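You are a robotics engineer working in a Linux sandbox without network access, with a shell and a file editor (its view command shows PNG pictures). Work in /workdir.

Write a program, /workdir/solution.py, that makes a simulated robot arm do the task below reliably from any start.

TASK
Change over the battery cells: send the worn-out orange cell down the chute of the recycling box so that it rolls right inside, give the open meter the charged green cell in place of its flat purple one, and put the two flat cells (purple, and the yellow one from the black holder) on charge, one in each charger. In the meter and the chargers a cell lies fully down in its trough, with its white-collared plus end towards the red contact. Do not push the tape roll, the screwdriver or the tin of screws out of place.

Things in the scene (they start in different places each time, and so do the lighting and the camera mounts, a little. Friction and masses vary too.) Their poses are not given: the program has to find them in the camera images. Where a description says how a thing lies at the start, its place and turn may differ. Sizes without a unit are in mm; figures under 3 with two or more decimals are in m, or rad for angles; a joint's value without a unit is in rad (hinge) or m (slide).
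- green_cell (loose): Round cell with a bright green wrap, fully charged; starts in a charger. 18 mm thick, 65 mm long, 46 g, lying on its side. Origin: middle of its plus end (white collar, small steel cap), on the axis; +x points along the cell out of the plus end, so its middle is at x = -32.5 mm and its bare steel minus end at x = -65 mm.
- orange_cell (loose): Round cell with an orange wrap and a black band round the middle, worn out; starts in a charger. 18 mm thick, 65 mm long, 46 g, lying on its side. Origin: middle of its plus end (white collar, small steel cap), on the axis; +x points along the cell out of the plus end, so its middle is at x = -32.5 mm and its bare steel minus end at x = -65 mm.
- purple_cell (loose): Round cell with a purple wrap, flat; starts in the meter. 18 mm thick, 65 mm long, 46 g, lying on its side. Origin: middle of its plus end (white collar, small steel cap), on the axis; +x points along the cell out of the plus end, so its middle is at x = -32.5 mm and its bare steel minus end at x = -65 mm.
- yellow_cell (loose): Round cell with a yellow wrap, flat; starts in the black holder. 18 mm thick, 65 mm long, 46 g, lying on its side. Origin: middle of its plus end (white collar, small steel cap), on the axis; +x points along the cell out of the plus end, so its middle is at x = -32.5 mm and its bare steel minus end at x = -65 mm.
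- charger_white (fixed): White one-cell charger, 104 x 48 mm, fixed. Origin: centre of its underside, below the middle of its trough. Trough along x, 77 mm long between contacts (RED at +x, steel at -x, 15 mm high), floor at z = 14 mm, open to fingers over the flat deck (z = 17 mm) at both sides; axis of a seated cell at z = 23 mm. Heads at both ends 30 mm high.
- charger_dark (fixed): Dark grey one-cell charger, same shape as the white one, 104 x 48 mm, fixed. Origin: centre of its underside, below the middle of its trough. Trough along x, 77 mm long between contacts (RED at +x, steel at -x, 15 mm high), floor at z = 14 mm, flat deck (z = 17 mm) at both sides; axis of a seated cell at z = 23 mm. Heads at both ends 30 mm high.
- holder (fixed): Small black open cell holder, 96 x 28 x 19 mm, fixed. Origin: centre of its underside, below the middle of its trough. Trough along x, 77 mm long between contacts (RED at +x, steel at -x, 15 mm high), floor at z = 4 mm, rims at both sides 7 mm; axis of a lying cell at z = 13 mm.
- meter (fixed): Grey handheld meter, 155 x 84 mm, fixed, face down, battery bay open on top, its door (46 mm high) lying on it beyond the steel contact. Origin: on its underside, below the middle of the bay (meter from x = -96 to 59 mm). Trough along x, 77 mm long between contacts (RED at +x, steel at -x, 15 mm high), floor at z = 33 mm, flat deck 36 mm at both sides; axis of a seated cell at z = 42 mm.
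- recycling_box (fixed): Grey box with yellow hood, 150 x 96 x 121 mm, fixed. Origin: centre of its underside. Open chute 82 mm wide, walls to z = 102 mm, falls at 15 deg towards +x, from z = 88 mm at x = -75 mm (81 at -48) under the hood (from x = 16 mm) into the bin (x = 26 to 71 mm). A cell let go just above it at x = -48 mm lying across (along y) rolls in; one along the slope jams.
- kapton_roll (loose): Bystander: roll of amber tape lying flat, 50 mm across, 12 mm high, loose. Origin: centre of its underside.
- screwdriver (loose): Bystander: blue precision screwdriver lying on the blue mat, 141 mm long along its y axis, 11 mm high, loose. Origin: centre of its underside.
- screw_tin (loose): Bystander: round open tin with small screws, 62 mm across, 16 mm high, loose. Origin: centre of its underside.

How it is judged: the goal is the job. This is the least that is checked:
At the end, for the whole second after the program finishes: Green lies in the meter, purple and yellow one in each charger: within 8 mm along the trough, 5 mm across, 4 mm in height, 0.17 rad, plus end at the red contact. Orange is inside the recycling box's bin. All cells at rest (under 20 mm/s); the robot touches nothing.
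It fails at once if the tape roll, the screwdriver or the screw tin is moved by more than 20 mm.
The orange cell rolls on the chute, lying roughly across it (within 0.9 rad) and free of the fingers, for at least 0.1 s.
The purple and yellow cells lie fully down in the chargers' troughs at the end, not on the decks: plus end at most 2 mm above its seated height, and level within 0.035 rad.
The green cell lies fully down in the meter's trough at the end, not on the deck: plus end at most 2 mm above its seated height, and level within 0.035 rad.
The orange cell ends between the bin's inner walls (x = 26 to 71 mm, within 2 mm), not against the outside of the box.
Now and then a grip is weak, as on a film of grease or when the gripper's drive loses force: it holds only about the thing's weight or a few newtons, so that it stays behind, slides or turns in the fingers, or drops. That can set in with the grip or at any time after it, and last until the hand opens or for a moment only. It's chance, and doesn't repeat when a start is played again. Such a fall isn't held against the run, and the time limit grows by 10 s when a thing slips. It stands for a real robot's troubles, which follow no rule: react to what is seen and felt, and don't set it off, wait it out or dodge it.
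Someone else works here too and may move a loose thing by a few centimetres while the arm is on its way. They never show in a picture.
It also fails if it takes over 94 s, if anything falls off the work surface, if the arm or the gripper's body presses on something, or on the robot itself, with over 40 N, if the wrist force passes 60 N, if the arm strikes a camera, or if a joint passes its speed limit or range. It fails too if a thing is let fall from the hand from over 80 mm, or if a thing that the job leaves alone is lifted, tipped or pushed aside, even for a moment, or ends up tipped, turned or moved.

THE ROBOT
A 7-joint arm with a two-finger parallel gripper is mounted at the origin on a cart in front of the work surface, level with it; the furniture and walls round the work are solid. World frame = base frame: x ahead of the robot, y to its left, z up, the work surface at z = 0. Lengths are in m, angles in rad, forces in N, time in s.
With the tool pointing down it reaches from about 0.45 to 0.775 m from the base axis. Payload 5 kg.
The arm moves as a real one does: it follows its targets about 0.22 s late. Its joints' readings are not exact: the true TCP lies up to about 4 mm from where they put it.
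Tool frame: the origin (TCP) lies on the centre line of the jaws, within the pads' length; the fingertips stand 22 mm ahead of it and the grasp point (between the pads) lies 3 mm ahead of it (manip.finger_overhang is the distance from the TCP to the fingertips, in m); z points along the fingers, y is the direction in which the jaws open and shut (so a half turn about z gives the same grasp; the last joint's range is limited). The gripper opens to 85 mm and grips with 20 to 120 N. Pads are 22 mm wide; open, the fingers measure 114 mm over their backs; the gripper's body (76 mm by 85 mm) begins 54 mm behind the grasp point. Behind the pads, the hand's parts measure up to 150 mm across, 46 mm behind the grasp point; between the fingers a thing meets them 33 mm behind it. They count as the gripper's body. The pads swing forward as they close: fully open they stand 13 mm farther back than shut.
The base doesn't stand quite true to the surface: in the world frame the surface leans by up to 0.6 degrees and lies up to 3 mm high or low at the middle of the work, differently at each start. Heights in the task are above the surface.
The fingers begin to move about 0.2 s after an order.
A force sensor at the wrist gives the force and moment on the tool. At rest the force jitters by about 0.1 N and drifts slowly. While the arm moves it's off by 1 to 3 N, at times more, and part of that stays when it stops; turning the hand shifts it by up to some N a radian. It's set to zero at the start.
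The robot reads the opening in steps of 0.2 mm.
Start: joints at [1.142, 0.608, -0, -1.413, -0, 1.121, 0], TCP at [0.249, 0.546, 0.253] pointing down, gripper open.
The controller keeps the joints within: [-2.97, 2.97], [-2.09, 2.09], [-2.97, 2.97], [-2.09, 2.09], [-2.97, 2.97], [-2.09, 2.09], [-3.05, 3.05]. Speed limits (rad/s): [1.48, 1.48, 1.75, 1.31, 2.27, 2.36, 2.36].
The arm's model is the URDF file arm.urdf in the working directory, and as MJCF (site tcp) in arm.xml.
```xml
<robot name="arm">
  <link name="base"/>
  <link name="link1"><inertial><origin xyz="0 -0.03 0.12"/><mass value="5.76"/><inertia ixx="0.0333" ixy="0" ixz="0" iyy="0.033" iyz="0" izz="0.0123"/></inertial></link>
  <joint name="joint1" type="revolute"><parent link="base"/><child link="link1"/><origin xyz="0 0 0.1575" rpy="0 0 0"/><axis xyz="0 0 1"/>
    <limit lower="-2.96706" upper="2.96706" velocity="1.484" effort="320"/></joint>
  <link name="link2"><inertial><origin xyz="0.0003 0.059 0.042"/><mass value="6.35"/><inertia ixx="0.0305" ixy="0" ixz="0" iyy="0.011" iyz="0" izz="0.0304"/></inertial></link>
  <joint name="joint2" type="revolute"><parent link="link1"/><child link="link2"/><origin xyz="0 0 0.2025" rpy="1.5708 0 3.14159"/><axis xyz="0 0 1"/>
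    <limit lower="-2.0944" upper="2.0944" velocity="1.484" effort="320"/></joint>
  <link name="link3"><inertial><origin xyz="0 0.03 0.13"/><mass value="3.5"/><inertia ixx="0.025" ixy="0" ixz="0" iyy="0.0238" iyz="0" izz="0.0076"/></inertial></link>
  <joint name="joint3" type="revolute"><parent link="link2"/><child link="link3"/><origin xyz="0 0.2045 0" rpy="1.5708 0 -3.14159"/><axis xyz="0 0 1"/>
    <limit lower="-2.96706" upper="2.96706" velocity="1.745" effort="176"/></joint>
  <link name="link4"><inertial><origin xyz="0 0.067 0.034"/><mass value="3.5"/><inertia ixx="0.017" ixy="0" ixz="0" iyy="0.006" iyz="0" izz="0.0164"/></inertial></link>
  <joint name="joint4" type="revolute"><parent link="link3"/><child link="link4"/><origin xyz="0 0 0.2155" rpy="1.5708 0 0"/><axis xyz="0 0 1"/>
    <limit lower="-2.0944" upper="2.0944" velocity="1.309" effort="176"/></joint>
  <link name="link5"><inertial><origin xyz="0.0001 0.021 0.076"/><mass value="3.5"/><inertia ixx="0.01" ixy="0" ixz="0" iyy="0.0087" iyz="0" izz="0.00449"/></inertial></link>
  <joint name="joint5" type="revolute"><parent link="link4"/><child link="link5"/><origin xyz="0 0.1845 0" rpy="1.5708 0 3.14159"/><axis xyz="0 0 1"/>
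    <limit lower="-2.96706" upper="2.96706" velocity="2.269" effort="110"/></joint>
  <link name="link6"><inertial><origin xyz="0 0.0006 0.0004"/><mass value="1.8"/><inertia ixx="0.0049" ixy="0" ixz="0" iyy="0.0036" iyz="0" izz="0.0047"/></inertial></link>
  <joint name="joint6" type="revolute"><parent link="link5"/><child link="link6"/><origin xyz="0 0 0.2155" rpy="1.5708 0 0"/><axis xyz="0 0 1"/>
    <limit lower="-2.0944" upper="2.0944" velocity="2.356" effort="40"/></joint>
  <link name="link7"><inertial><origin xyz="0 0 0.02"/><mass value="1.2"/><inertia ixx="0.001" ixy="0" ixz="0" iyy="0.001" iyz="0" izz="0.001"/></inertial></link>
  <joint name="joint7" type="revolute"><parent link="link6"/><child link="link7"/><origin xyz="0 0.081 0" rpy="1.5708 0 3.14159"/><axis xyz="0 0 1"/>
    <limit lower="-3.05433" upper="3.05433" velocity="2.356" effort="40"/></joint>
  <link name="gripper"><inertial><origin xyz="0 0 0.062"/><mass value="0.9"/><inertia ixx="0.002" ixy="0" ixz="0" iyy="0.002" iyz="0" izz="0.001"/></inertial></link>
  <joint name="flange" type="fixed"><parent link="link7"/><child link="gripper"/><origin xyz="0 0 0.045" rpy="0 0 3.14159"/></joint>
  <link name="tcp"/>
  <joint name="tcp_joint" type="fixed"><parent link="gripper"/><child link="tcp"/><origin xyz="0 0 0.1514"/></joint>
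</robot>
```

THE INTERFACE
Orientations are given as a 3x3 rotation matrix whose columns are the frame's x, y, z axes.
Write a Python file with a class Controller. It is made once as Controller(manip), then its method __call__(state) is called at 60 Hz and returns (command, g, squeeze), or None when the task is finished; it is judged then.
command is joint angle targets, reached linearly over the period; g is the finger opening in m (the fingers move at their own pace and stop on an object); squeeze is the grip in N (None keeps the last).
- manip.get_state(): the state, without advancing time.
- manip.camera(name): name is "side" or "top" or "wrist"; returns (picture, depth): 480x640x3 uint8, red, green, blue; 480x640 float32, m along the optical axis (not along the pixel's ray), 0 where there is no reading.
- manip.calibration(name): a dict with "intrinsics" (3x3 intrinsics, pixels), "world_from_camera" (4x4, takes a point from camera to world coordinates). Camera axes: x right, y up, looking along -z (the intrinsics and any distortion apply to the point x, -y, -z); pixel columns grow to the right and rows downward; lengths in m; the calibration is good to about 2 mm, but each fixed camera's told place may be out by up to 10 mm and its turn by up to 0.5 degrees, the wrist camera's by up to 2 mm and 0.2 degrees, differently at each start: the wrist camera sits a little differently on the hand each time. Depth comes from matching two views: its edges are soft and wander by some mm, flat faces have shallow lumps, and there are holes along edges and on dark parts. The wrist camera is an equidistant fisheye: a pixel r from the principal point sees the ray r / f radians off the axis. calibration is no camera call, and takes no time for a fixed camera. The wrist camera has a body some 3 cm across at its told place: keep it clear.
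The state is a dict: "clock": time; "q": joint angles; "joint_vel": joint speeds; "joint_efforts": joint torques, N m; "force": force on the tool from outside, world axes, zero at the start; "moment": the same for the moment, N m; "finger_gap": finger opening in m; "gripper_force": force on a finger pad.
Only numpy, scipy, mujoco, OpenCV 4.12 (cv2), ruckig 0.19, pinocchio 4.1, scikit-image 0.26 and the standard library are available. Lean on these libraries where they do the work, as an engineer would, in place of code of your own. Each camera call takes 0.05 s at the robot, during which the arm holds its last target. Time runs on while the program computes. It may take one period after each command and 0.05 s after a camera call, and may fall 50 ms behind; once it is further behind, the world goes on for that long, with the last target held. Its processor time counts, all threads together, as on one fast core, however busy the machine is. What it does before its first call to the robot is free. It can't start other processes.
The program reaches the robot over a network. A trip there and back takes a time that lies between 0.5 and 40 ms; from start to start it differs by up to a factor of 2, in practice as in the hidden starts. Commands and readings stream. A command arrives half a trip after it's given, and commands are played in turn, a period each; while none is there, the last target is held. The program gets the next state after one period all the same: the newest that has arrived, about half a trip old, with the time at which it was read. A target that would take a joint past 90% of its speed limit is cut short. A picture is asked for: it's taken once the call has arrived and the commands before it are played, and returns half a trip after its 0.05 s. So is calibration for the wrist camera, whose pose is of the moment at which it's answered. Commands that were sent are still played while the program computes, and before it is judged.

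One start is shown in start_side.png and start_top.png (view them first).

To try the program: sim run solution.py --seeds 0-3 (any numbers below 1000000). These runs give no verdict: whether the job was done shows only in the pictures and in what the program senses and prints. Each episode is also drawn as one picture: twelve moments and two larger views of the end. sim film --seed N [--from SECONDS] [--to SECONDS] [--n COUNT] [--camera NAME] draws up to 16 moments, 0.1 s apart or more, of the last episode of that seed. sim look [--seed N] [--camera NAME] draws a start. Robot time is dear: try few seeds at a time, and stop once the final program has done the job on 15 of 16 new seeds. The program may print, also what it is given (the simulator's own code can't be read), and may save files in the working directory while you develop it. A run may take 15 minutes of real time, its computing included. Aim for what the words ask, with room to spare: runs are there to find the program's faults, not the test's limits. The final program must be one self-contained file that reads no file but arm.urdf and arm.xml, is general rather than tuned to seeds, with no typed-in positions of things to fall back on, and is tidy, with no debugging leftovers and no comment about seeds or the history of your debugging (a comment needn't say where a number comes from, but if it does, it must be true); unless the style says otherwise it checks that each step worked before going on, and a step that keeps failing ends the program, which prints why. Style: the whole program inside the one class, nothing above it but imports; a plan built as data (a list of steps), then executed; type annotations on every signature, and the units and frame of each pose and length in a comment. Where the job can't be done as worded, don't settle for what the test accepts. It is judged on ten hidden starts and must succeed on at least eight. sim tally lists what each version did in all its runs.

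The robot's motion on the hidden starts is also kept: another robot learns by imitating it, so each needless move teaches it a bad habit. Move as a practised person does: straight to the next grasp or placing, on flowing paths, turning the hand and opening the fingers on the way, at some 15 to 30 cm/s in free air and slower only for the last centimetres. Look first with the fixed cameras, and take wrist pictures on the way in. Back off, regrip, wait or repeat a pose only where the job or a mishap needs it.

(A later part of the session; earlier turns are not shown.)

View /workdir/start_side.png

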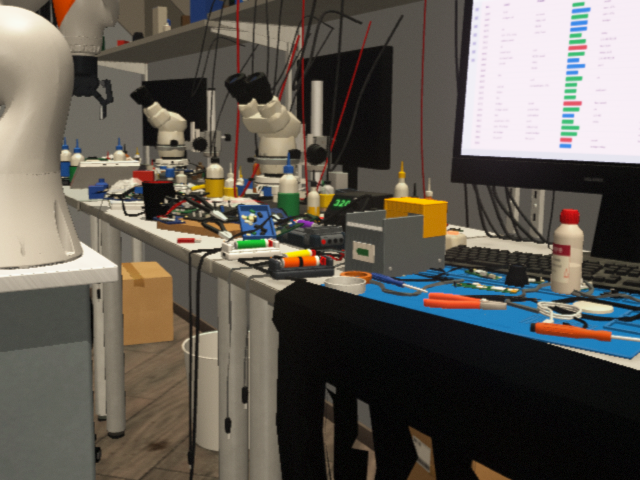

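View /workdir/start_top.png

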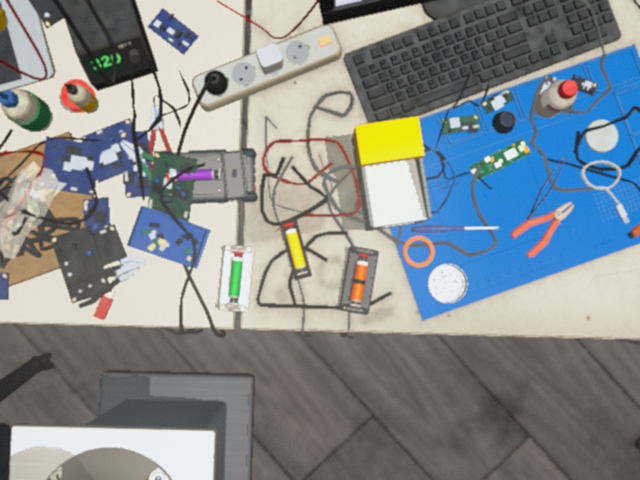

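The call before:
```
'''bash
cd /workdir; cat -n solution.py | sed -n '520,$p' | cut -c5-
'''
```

```text
20	    def _outline(self, opening: float) -> np.ndarray:
21	        """Points (m, tool frame) on the hand as seen from below, at an opening (m)."""
22	        slabs = [(-0.014, 0.014, self._half_width(height, opening), height)
23	                 for height in np.linspace(0.0, self.LINKAGE[-1][0], 22)]
24	        return np.array([(x, y, -height) for x0, x1, half, height in slabs + self.UNDERSIDES
25	                         for x in np.linspace(x0, x1, 2 + int((x1 - x0) / 0.016))
26	                         for y in np.linspace(-half, half, 2 + int(half / 0.008))])
27	
28	    def _hand_points(self, path: np.ndarray, opening: float) -> np.ndarray:
29	        """The outline in the world (m; z from the fingertips) along (radius, azimuth, twist, roll)."""
30	        radius, azimuth, twist, roll = path.T
31	        turns = Rotation.from_euler("ZX", np.column_stack([azimuth - twist, np.pi + roll])).as_matrix()
32	        tips = np.column_stack([radius * np.cos(azimuth), radius * np.sin(azimuth), 0.0 * radius])
33	        return tips[:, None] + self.outlines[opening] @ turns.transpose(0, 2, 1)
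34	
35	    def _profile(self, start: np.ndarray, goal: np.ndarray, speed: np.ndarray,
36	                 acceleration: np.ndarray, end_speed: float = 0.0) -> Trajectory:
37	        """Jerk-limited motion from rows of position, speed and acceleration to a goal."""
38	        count = len(goal)
39	        request, trajectory = InputParameter(count), Trajectory(count)
40	        request.current_position, request.current_velocity, request.current_acceleration = (
41	            np.asarray(start).tolist())
42	        request.target_position = goal.tolist()
43	        request.target_velocity = [end_speed] * count
44	        request.max_velocity = speed.tolist()
45	        request.max_acceleration = acceleration.tolist()
46	        request.synchronization = Synchronization.Phase
47	        # Ruckig can fail by rounding where two kinds of profile meet; another jerk avoids that.
48	        for jerk in (8.3, 7.7, 7.1, 6.3):       # 1/s, as a multiple of the acceleration
49	            request.max_jerk = (jerk * acceleration).tolist()
50	            with suppress(RuckigError):
51	                if Ruckig(count).calculate(request, trajectory) == Result.Working:
52	                    return trajectory
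53	        raise self.Failure("no smooth motion could be planned")
54	
55	    def _level_profile(self, goal: np.ndarray) -> Trajectory:
56	        """Motion of all but the height, from the present command to a hand pose."""
57	        radius = max(goal[0], self.motion[0, 0])
58	        way = np.abs(goal[:2] - self.motion[0, :2]) * (1.0, radius)
59	        share = np.maximum(way / (np.linalg.norm(way) + 1e-9), 0.4) / (1.0, radius)
60	        return self._profile(self.motion[:, :4], goal[:4],
61	                             np.append(self.SPEED * share, (self.TWIST_SPEED, self.ROLL_SPEED)),
62	                             np.array([0.8, 0.8 / radius, 5.0, 2.0]))
63	
64	    def _height_profile(self, start: np.ndarray, height: float, speed: float,
65	                        end_speed: float = 0.0) -> Trajectory:
66	        return self._profile(start, np.array([height]), np.array([speed]), np.array([0.8]), end_speed)
67	
68	    @staticmethod
69	    def _sample(trajectory: Trajectory, time: float) -> np.ndarray:
70	        return np.array(trajectory.at_time(min(max(time, 0.0), trajectory.duration)))
71	
72	    def _tick(self) -> Generator[None, None, None]:
73	        """Lets one period pass and notices a cell that has left the fingers."""
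74	        yield
75	        if self.held is not None and self._empty():
76	            self.held = None
77	            self.opening = self.OPENINGS[self.grip.endwise][1]
78	            self._recoil()
79	            raise self.Mishap("it slipped from the fingers")
80	
81	    def _recoil(self) -> None:
82	        """Stops a descent short; the arm would otherwise run on after its command."""
83	        height = self._tool(self.state["q"])[2, 3]
84	        if self.motion[0, 4] < height:
85	            self.motion[:, 4] = (height + 0.02, 0.0, 0.0)
86	
87	    def _travel(self, goal: np.ndarray, arrival: float = CREEP,
88	                early: float = 0.0) -> Generator[None, None, None]:
89	        """Arcs over whatever is in the way and reaches a hand pose sinking at `arrival` (m/s).
90	
91	        With `early` (s), returns that long before the level motion ends, still under way.
92	        """
93	        level = self._level_profile(goal)
94	        times = np.linspace(0.0, level.duration, 40)
95	        path = np.array([self._sample(level, time)[0] for time in times])
96	        between = ((self._distance(path, self.motion[0, :4]) > 0.003)
97	                   & (self._distance(path, goal[:4]) > 0.003))
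98	        times, floor = times[between], self._clear_heights(path)[between]
99	        cruise = max(self.motion[0, 4], goal[4] + 0.1 * arrival, floor.max(initial=0.0) + 0.005)
00	        rise = self._height_profile(self.motion[:, 4:], cruise, self.CLIMB)
01	
02	        delay = 0.0     # s of rising before the level motion starts
03	        if np.abs(self.motion[1, :2]).max() < 0.02:
04	            while not self._clears(rise, times + delay, floor):
05	                delay += 0.05
06	        times = times + delay
07	        end = delay + level.duration
08	        turn = max(end - 2.0, 0.0)      # s, when rising gives way to sinking
09	        while True:
10	            sink = self._height_profile(self._sample(rise, turn), goal[4], self.CLIMB, -arrival)
11	            later = times >= turn
12	            if turn + sink.duration >= end and self._clears(sink, times[later] - turn, floor[later]):
13	                break
14	            turn += 0.05
15	
16	        for time in np.arange(self.PERIOD, end - early if early else turn + sink.duration, self.PERIOD):
17	            self.motion[:, :4] = self._sample(level, time - delay)
18	            self.motion[:, 4:] = self._sample(rise, time) if time < turn else self._sample(sink, time - turn)
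19	            yield from self._tick()
20	
21	    def _clears(self, profile: Trajectory, times: np.ndarray, floor: np.ndarray) -> bool:
22	        return all(self._sample(profile, time)[0, 0] >= low for time, low in zip(times, floor))
23	
24	    def _clear_heights(self, path: np.ndarray) -> np.ndarray:
25	        """Least fingertip height (m) for each (radius, azimuth, twist, roll) of a path."""
26	        points = self._hand_points(path, self.OPENINGS[self.grip.endwise][0])
27	        return (self.heights[self._map_index(points[..., :2])] - points[..., 2]).max(axis=1) + self.MARGIN
28	
29	    def _map_index(self, spots: np.ndarray) -> tuple:
30	        """Indices into the height map, which the top camera drew, of world (x, y) in m."""
31	        if self.top_shift is not None:
32	            spots = spots - self.top_shift[:2]
33	        index = ((spots - self.MAP_CORNER) / self.MAP_STEP).astype(np.int32)
34	        return tuple(np.moveaxis(np.clip(index, 0, self.MAP_SIZE - 1), -1, 0))
35	
36	    def _descend(self, goal: np.ndarray, speed: float) -> Generator[None, None, None]:
37	        """Sinks to a hand pose at a speed (m/s), and backs off if the hand meets something."""
38	        level = self._level_profile(goal)
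39	        sink = self._height_profile(self.motion[:, 4:], goal[4], speed)
40	        resting_force = self.state["force"][2]
41	        for time in np.arange(self.PERIOD, sink.duration + 2.0, self.PERIOD):
42	            self.motion[:, :4] = self._sample(level, time)
43	            self.motion[:, 4:] = self._sample(sink, time)
44	            yield from self._tick()
45	            if self.state["force"][2] - resting_force > self.BUMP:
46	                self._recoil()
47	                self.bumped.append(self.grip)
48	                raise self.Mishap("the hand met something on the way down")
49	            if time >= max(sink.duration, level.duration) and self._lag() < 0.003:
50	                return
51	
52	    def _move_up(self, distance: float, end_speed: float = 0.0) -> Generator[None, None, None]:
53	        """Rises by a distance (m) while any level motion is braked."""
54	        level = self._level_profile(self.motion[0] + 0.2 * self.motion[1])
55	        rise = self._height_profile(self.motion[:, 4:], self.motion[0, 4] + distance,
56	                                    self.CLIMB, end_speed)
57	        duration = max(level.duration, rise.duration)
58	        for time in np.arange(self.PERIOD, duration + self.PERIOD, self.PERIOD):
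59	            self.motion[:, :4] = self._sample(level, time)
60	            self.motion[:, 4:] = self._sample(rise, time)
61	            yield from self._tick()
62	        self.motion[1:, :4] = 0.0
63	
64	    def _settle(self, tolerance: float) -> Generator[None, None, None]:
65	        for _ in range(round(1.0 / self.PERIOD)):
66	            if self._lag() < tolerance:
67	                return
68	            yield
69	
70	    def _lag(self) -> float:
71	        """How far (m) the fingertips are behind the command."""
72	        return np.linalg.norm(self._tool(self.state["q"])[:3, 3] - self._position(self.motion[0]))
73	
74	    # ------------------------------------------------------------------ cameras
75	
76	    @staticmethod
77	    def _ray_table(intrinsics: np.ndarray, fisheye: bool) -> np.ndarray:
78	        row, column = np.mgrid[:480, :640].astype(np.float32)
79	        x = (column - float(intrinsics[0, 2])) / float(intrinsics[0, 0])
80	        y = (row - float(intrinsics[1, 2])) / float(intrinsics[1, 1])
81	        if fisheye:
82	            angle = np.hypot(x, y) + 1e-9
83	            x, y = np.tan(angle) / angle * np.stack([x, y])
84	        return np.stack([x, -y, -np.ones_like(x)], axis=-1)
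85	
86	    def _top_view(self) -> View:
87	        picture, depth = self.manip.camera("top")
88	        return self.View(cv2.cvtColor(picture, cv2.COLOR_RGB2HSV), depth, self.top_rays,
89	                         self.top_camera, self._tool(self.state["q"]))
90	
91	    def _wrist_view(self) -> View:
92	        """A wrist picture, with the moving arm's pose interpolated to the moment it was taken."""
93	        before = self.manip.get_state()
94	        picture, depth = self.manip.camera("wrist")
95	        after = self.manip.get_state()
96	        back = self.PICTURE_AGE / max(after["clock"] - before["clock"], self.PICTURE_AGE)
97	        tool = self._tool(after["q"] + back * (before["q"] - after["q"]))
98	        return self.View(cv2.cvtColor(picture, cv2.COLOR_RGB2HSV), depth, self.wrist_rays,
99	                         tool @ self.wrist_mount, tool)
00	
01	    @staticmethod
02	    def _points(view: View, pixels: tuple) -> np.ndarray:
03	        """World points (m) of the pixels (rows, columns)."""
04	        local = view.rays[pixels] * view.depth[pixels][..., None]
05	        return local.reshape(-1, 3) @ view.camera[:3, :3].T + view.camera[:3, 3]
06	
07	    def _cloud(self, view: View, stride: int) -> np.ndarray:
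08	        pixels = np.s_[::stride, ::stride]
09	        return self._points(view, pixels)[view.depth[pixels].ravel() > 0.0]
10	
11	    @staticmethod
12	    def _on_plane(view: View, pixels: tuple, height: float) -> np.ndarray:
13	        """Where the pixels' rays meet a level plane: sharper at edges than the depth is."""
14	        rays = view.rays[pixels] @ view.camera[:3, :3].T
15	        return view.camera[:3, 3] + rays * (height - view.camera[2, 3]) / rays[:, 2:]
16	
17	    def _project_wrist(self, view: View, points: np.ndarray) -> tuple[tuple, np.ndarray]:
18	        """Pixels (rows, columns) and depths (m, nan outside the picture) of world points."""
19	        x, y, z = np.moveaxis((points - view.camera[:3, 3]) @ view.camera[:3, :3], -1, 0)
20	        off_axis = np.hypot(x, y) + 1e-9
21	        scale = self.wrist_intrinsics[0, 0] * np.arctan2(off_axis, -z) / off_axis
22	        row = np.rint(self.wrist_intrinsics[1, 2] - scale * y).astype(int)
23	        column = np.rint(self.wrist_intrinsics[0, 2] + scale * x).astype(int)
24	        pixels = np.clip(row, 0, 479), np.clip(column, 0, 639)
25	        return pixels, np.where((pixels[0] == row) & (pixels[1] == column), -z, np.nan)
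26	
27	    def _mask(self, view: View, colour: str) -> np.ndarray:
28	        low, high = self.COLOURS[colour]
29	        mask = cv2.inRange(view.hsv, low, high)
30	        if high[0] > 180:
31	            mask |= cv2.inRange(view.hsv, (0, *low[1:]), (high[0] - 180, *high[1:]))
32	        return mask
33	
34	    def _blobs(self, view: View, colour: str, heights: tuple[float, float],
35	               near: np.ndarray, within: float) -> list[tuple[tuple, np.ndarray]]:
36	        """Pixels and points of a colour's patches, largest first, in an upright cylinder (m)."""
37	        rows, columns = np.nonzero((self._mask(view, colour) > 0) & (view.depth > 0.0))
38	        points = self._points(view, (rows, columns))
39	        keep = ((points[:, 2] > heights[0]) & (points[:, 2] < heights[1])
40	                & (np.linalg.norm(points[:, :2] - near[:2], axis=1) < within))
41	        rows, columns, points = rows[keep], columns[keep], points[keep]
42	        if not len(points):
43	            return []
44	        i, j = ((points[:, :2] - points[:, :2].min(axis=0)) / 0.002).astype(int).T
45	        grid = np.zeros((i.max() + 1, j.max() + 1), np.uint8)
46	        grid[i, j] = 1
47	        # Closing gaps of 12 mm joins the parts that a cable or the black band divides.
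48	        labels = cv2.connectedComponents(cv2.dilate(grid, np.ones((7, 7), np.uint8)))[1][i, j]
49	        sizes = np.bincount(labels)
50	        members = [labels == label for label in np.argsort(-sizes)[:12] if sizes[label] >= 15]
51	        return [((rows[member], columns[member]), points[member]) for member in members]
52	
53	    @staticmethod
54	    def _spread(points: np.ndarray) -> tuple[np.ndarray, float, float]:
55	        """Long direction, length (m) and width (m) of an evenly filled patch."""
56	        variances, directions = np.linalg.eigh(np.cov(points.T))
57	        width, length = np.sqrt(12.0 * np.abs(variances[-2:]))
58	        return directions[:, -1], length, width
59	
60	    # ------------------------------------------------------------------ the first look
61	
62	    def _survey(self) -> None:
63	        """Calibrates the cameras and finds the layout before the arm moves."""
64	        self._calibrate_wrist()
65	        calibration = self.manip.calibration("top")
66	        self.top_rays = self._ray_table(calibration["intrinsics"], fisheye=False)
67	        self.top_camera = np.array(calibration["world_from_camera"])
68	        view = self._top_view()
69	        cloud = self._cloud(view, 2)
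70	        radius = np.hypot(cloud[:, 0], cloud[:, 1])
71	        on_surface = (np.abs(cloud[:, 2]) < 0.02) & (radius > self.REACH[0]) & (radius < self.REACH[1])
72	        surface = (0.0, 0.0, np.percentile(cloud[on_surface, 2], 35))
73	        self.top_camera[:3, 3] -= surface
74	        self._map_heights(view, cloud - surface)
< truncated lines 256-357 >
...p)
77	            elif self.top_shift is None:
78	                cell = self._find_close(view, other.cell, self.cells[other.cell], 0.06)
79	                if cell is not None and cell.whole and self._lies_in(cell, self.seats[other.source], None):
80	                    self._shift_layout(cell.centre - self.top_seats[other.source].centre)
81	
82	    def _sight(self, view: View, step: Step) -> bool:
83	        """Measures the cell to be picked and, on the first approach, the trough it lies in."""
84	        last = self.cells[step.cell]
85	        cell = self._find_close(view, step.cell, last, 0.09)
86	        if cell is not None:
87	            if (last.ended and not (cell.whole or last.whole) and cell.axis @ last.axis > 0.9
88	                    and np.linalg.norm(cell.centre - last.centre) < 0.012):
89	                # Two looks at a sliver of the cell are better than one.
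90	                cell = cell._replace(centre=(cell.centre + last.centre) / 2.0,
91	                                     axis=self._level_frame(cell.axis + last.axis)[:, 0])
92	            self.cells[step.cell] = cell
93	        if step.source in self.emptied:
94	            return cell is not None
95	        before = self.seats[step.source]
96	        contact = self._find_contact(view, before, 0.025 if before.whole else 0.045)
97	        if cell is not None and self._lies_in(cell, before, contact):
98	            axis = self._level_frame(cell.axis)[:, 0]
99	            if contact is not None:
00	                axis *= np.copysign(1.0, (contact - cell.centre) @ axis)
01	            self.seats[step.source] = cell._replace(axis=axis)
02	        elif contact is not None:
03	            centre = contact - self.CONTACT_ALONG * before.axis - (0.0, 0.0, self.CONTACT_ABOVE)
04	            self.seats[step.source] = before._replace(centre=centre)
05	        else:
06	            return cell is not None
07	        self.measured.add(step.source)
08	        seen, top = self.seats[step.source], self.top_seats[step.source]
09	        if top.whole and seen.whole:
10	            self._shift_layout(seen.centre - top.centre)
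11	        return cell is not None
12	
13	    def _lies_in(self, cell: Pose, seat: Pose, contact: np.ndarray | None) -> bool:
14	        """Whether a cell lies in a trough that is known roughly, or by its contact."""
15	        if contact is None:
16	            return (np.linalg.norm(cell.centre - seat.centre) < (0.022 if seat.whole else 0.045)
17	                    and abs(cell.centre[2] - seat.centre[2]) < 0.009)
18	        along, across, up = (contact - cell.centre) @ self._level_frame(cell.axis)
19	        return (abs(abs(along) - self.CONTACT_ALONG) < 0.008 and abs(across) < 0.005
20	                and abs(up - self.CONTACT_ABOVE) < 0.004)
21	
22	    def _shift_layout(self, shift: np.ndarray) -> None:
23	        """Moves all that only the top camera has seen by that camera's error (m)."""
24	        change = shift if self.top_shift is None else shift - self.top_shift
25	        self.top_shift = shift
26	        self.top_camera[:3, 3] += change
27	        self.box[:3, 3] += change
28	        for step in self.PLAN:
29	            if step.source not in self.measured:
30	                seat = self.seats[step.source]
31	                self.seats[step.source] = seat._replace(centre=seat.centre + change)
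32	                if self.cells[step.cell] is seat:
33	                    self.cells[step.cell] = self.seats[step.source]
34	
35	    def _sight_held(self, view: View, step: Step) -> None:
36	        """Measures how the cell lies in the fingers, where it may have slid or turned."""
37	        cell = self._find_close(view, step.cell, self._transform(view.tool, self.held), 0.06, held=True)
38	        if cell is None:
39	            return      # clutter hides it; the finger gap still says that it is there
40	        self.held = self._transform(np.linalg.inv(view.tool), cell)
41	        seat = self.seats[step.source]
42	        if not seat.whole and self.grasp_tool is not None:
43	            # The cell was partly hidden in its trough: the grip tells how it lay there.
44	            lay = self._transform(self.grasp_tool, self.held)
45	            axis = np.copysign(1.0, lay.axis @ seat.axis) * seat.axis
46	            along = (lay.centre - seat.centre) @ axis
47	            if seat.ended and abs(along) > 0.005:
48	                along = 0.0     # it has slid in the fingers since
49	            self.seats[step.source] = seat._replace(centre=seat.centre + along * axis, axis=axis, ended=True)
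50	
51	    def _sight_contact(self, view: View, target: str) -> None:
52	        """Lines the trough up with its red contact, if that shows."""
53	        seat = self.seats[target]
54	        contact = self._find_contact(view, seat, 0.012)
55	        if contact is not None:
56	            axis = self._level_frame(contact - (seat.centre - 0.015 * seat.axis))[:, 0]
57	            centre = (seat.centre + contact - self.CONTACT_ALONG * axis) / 2.0
58	            self.seats[target] = seat._replace(centre=np.append(centre[:2], seat.centre[2]), axis=axis)
59	
60	    def _sight_chute(self, view: View) -> None:
61	        """Corrects the box's place by the wall under the camera and by the chute's floor."""
62	        x, y, z = self._in_box_frame(self._cloud(view, 3)).T
63	        side = np.copysign(1.0, self._in_box_frame(view.camera[:3, 3])[1])
64	        near = np.abs(x - self.RELEASE_X) < 0.022
65	        over_floor = z - self.RELEASE_FLOOR + (x - self.RELEASE_X) * np.tan(self.SLOPE)
66	        floor = near & (np.abs(y) < 0.028) & (np.abs(over_floor) < 0.012)
67	        wall = near & (np.abs(side * y - self.WALL_Y) < 0.025) & (np.abs(z - self.WALL_TOP) < 0.010)
68	        if min(floor.sum(), wall.sum()) > 30:
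69	            crest = wall & (z > np.percentile(z[wall], 80) - 0.002)
70	            error = (0.0, np.median(y[crest]) - side * self.WALL_Y, np.median(over_floor[floor]))
71	            self.box[:3, 3] += self.box[:3, :3] @ error
72	
73	    def _find_contact(self, view: View, seat: Pose, within: float) -> np.ndarray | None:
74	        """Middle (m) of the red contact's top face, if it shows in full near its expected place."""
75	        expected = seat.centre + self.CONTACT_ALONG * seat.axis + (0.0, 0.0, self.CONTACT_ABOVE)
76	        heights = (expected[2] - 0.010, expected[2] + 0.008)
77	        for (rows, columns), points in self._blobs(view, "red", heights, expected, within + 0.01):
78	            height = np.percentile(points[:, 2], 85)
79	            top = points[:, 2] > height - 0.003
80	            face = self._on_plane(view, (rows[top], columns[top]), height)
81	            if len(face) < 15:
82	                continue
83	            _, length, width = self._spread(face[:, :2])
84	            if 0.0128 < length < 0.019 and width < 0.007:
85	                return face.mean(axis=0)
86	        return None
87	
88	    def _find_close(self, view: View, name: str, expected: Pose, within: float,
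89	                    held: bool = False) -> Pose | None:
90	        """Pose of a cell in a wrist view, within a level distance (m) of where it is expected.
91	
92	        Mere pieces of a cell count only at the expected place: clutter has the same colours.
93	        """
94	        near, mask, pieces = expected.centre, self._mask(view, name), []
95	        heights = (near[2] - 0.03, near[2] + 0.05) if held else (-0.005, 0.115)
96	        for pixels, points in self._blobs(view, name, heights, near, within)[:5]:
97	            middle = np.median(points, axis=0)
98	            inner = np.abs(points[:, 2] - middle[2]) < (0.03 if held else 0.015)
99	            vivid = inner & (view.hsv[pixels][:, 1] > self._vivid(view, pixels))
00	            if vivid.sum() < 15 or np.hypot(*middle[:2]) > self.REACH[1]:
01	                continue
02	            length, width = self._spread(points[vivid, :2])[1], self._spread(points[inner, :2])[2]
03	            if length > 0.075 or width > 0.028:
04	                continue
05	            if held or (length > 0.045 and width > 0.012):
06	                cell = self._fit_cell(view, mask, pixels, expected.axis, level=False)
07	                if cell is not None and cell.whole:
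08	                    return cell
09	            if (np.linalg.norm(middle[:2] - near[:2]) < 0.045
10	                    and abs(middle[2] - self.RADIUS - near[2]) < 0.010):
11	                pieces.append(pixels)
12	        if held or not pieces:
13	            return None
14	        pixels = tuple(np.hstack(pieces))
15	        mask *= view.hsv[..., 1] > self._vivid(view, pixels)
16	        cell = self._fit_cell(view, mask, pixels, expected.axis, level=True)
17	        return cell and cell._replace(whole=False)
18	
19	    @staticmethod
20	    def _vivid(view: View, pixels: tuple) -> float:
21	        """The saturation that parts a patch of wrap from duller clutter touching it."""
22	        return 0.85 * np.percentile(view.hsv[pixels][:, 1], 75)
23	
24	    def _fit_cell(self, view: View, mask: np.ndarray, pixels: tuple, likely_axis: np.ndarray,
25	                  level: bool) -> Pose | None:
26	        cylinder = self._fit_cylinder(view, mask, pixels, level)
27	        if cylinder is None:
28	            return None
29	        point, axis = cylinder
30	        return self._find_ends(view, mask, point, np.copysign(1.0, axis @ likely_axis) * axis)
31	
32	    def _fit_cylinder(self, view: View, mask: np.ndarray, pixels: tuple,
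33	                      level: bool) -> tuple[np.ndarray, np.ndarray] | None:
34	        """A point (m) and the direction of the axis, from a patch's depth and its outline.
35	
36	        Where the depth drops away, the outline is the cylinder's own; elsewhere something hides
37	        the cell. Small pieces say little about tilt: with `level` there is taken to be none.
38	        """
39	        patch = np.zeros(view.depth.shape, np.uint8)
40	        patch[pixels] = 255
41	        square = np.ones((3, 3), np.uint8)
42	        patch = cv2.dilate(patch, square, iterations=2) & mask
43	        core = np.nonzero((cv2.erode(patch, square, iterations=2) > 0) & (view.depth > 0.0))
44	        rim = np.nonzero(patch - cv2.erode(patch, square))
45	        if len(core[0]) < 30:
46	            return None
47	        points = self._points(view, tuple(index[::len(index) // 250 + 1] for index in core))
48	        rim = tuple(index[::len(index) // 120 + 1] for index in rim)
49	        rays = view.rays[rim] @ view.camera[:3, :3].T
50	        eye, middle = view.camera[:3, 3], np.median(points, axis=0)
51	        beside = eye[2] + rays[:, 2] * cv2.dilate(view.depth, square, iterations=4)[rim]
52	        pull = np.where(level & (beside > middle[2] - 0.009), 0.0, -0.0018)
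53	
54	        # A guess is two slopes and two offsets (m) of the axis in `frame`, and the outline's radius (m).
55	        def cylinder(guess: np.ndarray, frame: np.ndarray) -> tuple[np.ndarray, np.ndarray]:
56	            axis = frame @ (1.0, guess[0], 0.0 if level else guess[1])
57	            return middle + frame[:, 1:] @ guess[2:4], axis / np.linalg.norm(axis)
58	
59	        def misfit(guess: np.ndarray, frame: np.ndarray) -> np.ndarray:
60	            point, axis = cylinder(guess, frame)
61	            cross = np.array([[0.0, -axis[2], axis[1]], [axis[2], 0.0, -axis[0]], [-axis[1], axis[0], 0.0]])
62	            surface = np.linalg.norm((points - point) @ cross, axis=1) - self.RADIUS
63	            normals = rays @ cross
64	            passing = np.abs(normals @ (point - eye)) / np.linalg.norm(normals, axis=1)
65	            outside = np.maximum(passing - guess[4], pull)
66	            return 1000.0 * np.concatenate([surface, 2.0 * outside, np.full(16, 2.0 * (guess[4] - self.MASK_RADIUS))])
67	
68	        direction = self._spread(points)[0]
69	        if level:
70	            frames = [self._level_frame(self._level_frame(direction) @ (np.cos(turn), np.sin(turn), 0.0))
71	                      for turn in (0.0, 0.3, -0.3, np.pi / 2.0)]
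72	        else:
73	            frames = [np.linalg.qr(np.column_stack([direction, eye - middle]), mode="complete")[0]]
74	        inwards = 0.007 * (middle - eye) / np.linalg.norm(middle - eye)
75	        fits = [least_squares(misfit, np.r_[0.0, 0.0, inwards @ frame[:, 1:], self.MASK_RADIUS], args=(frame,),
76	                              loss="soft_l1", x_scale=(1.0, 1.0, 0.02, 0.02, 0.02), ftol=1e-3, max_nfev=12)
77	                for frame in frames]
78	        best = int(np.argmin([fit.cost for fit in fits]))
79	        surface, outside = np.split(fits[best].fun, [len(points), len(points) + len(rays)])[:2]
80	        if np.median(np.abs(surface)) > 1.0 or np.mean(outside > 3.0) > 0.1:
81	            return None
82	        return cylinder(fits[best].x, frames[best])
83	
84	    def _find_ends(self, view: View, mask: np.ndarray, point: np.ndarray, axis: np.ndarray) -> Pose:
85	        """Slides the pattern of wrap, collar and free space along the axis, both ways round.
86	
87	        The plus end stays where `axis` points unless the picture clearly says otherwise.
88	        """
89	        pitch = 0.0005      # m between samples
90	        places = np.arange(-160, 161) * pitch
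91	        facing = view.camera[:3, 3] - point
92	        facing -= (facing @ axis) * axis
93	        facing /= np.linalg.norm(facing)
94	        angles = np.radians([-24.0, -12.0, 0.0, 12.0, 24.0])[:, None, None]
95	        normals = np.cos(angles) * facing + np.sin(angles) * np.cross(axis, facing)
96	        pixels, depth = self._project_wrist(view, point + places[:, None] * axis + self.RADIUS * normals)
97	        behind = np.where(view.depth[pixels] > 0.0, view.depth[pixels] - depth, np.nan)
98	        wrap = (mask[pixels] > 0) & np.isfinite(depth)
99	        pale = (view.hsv[pixels][..., 1] < 70) & (view.hsv[pixels][..., 2] > 120)
00	        collar = (pale & (np.abs(behind) < 0.0013)).mean(axis=0)
01	        free = (~wrap & (behind > 0.002)).mean(axis=0)
02	        wrap = wrap.mean(axis=0)
03	
04	        along = np.arange(-80, 81) * pitch
05	        on_wrap = (along >= self.WRAP[0]) & (along <= self.WRAP[1])
06	        on_cell = np.abs(along) <= self.HALF_LENGTH
07	        on_collar = on_cell & (along > self.WRAP[1])
08	        past_end = ~on_cell & (np.abs(along) < self.HALF_LENGTH + 0.004)
09	        patterns = [(wrap, 2.0 * on_wrap), (collar, 1.0 * on_collar - past_end),
10	                    (free, 0.5 * past_end - on_cell)]
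11	        scores = np.array([sum(np.correlate(seen, pattern[::way], "valid") for seen, pattern in patterns)
12	                           for way in (1, -1)])
13	        flipped = int(scores[1].max() > scores[0].max() + 4.0)
14	        likely = places[80:-80][scores[flipped] > scores[flipped].max() - 1.5]
15	        return self.Pose(point + likely.mean() * axis, -axis if flipped else axis,
16	                         whole=wrap.sum() * pitch > 0.044, ended=np.ptp(likely) < 0.006)
```

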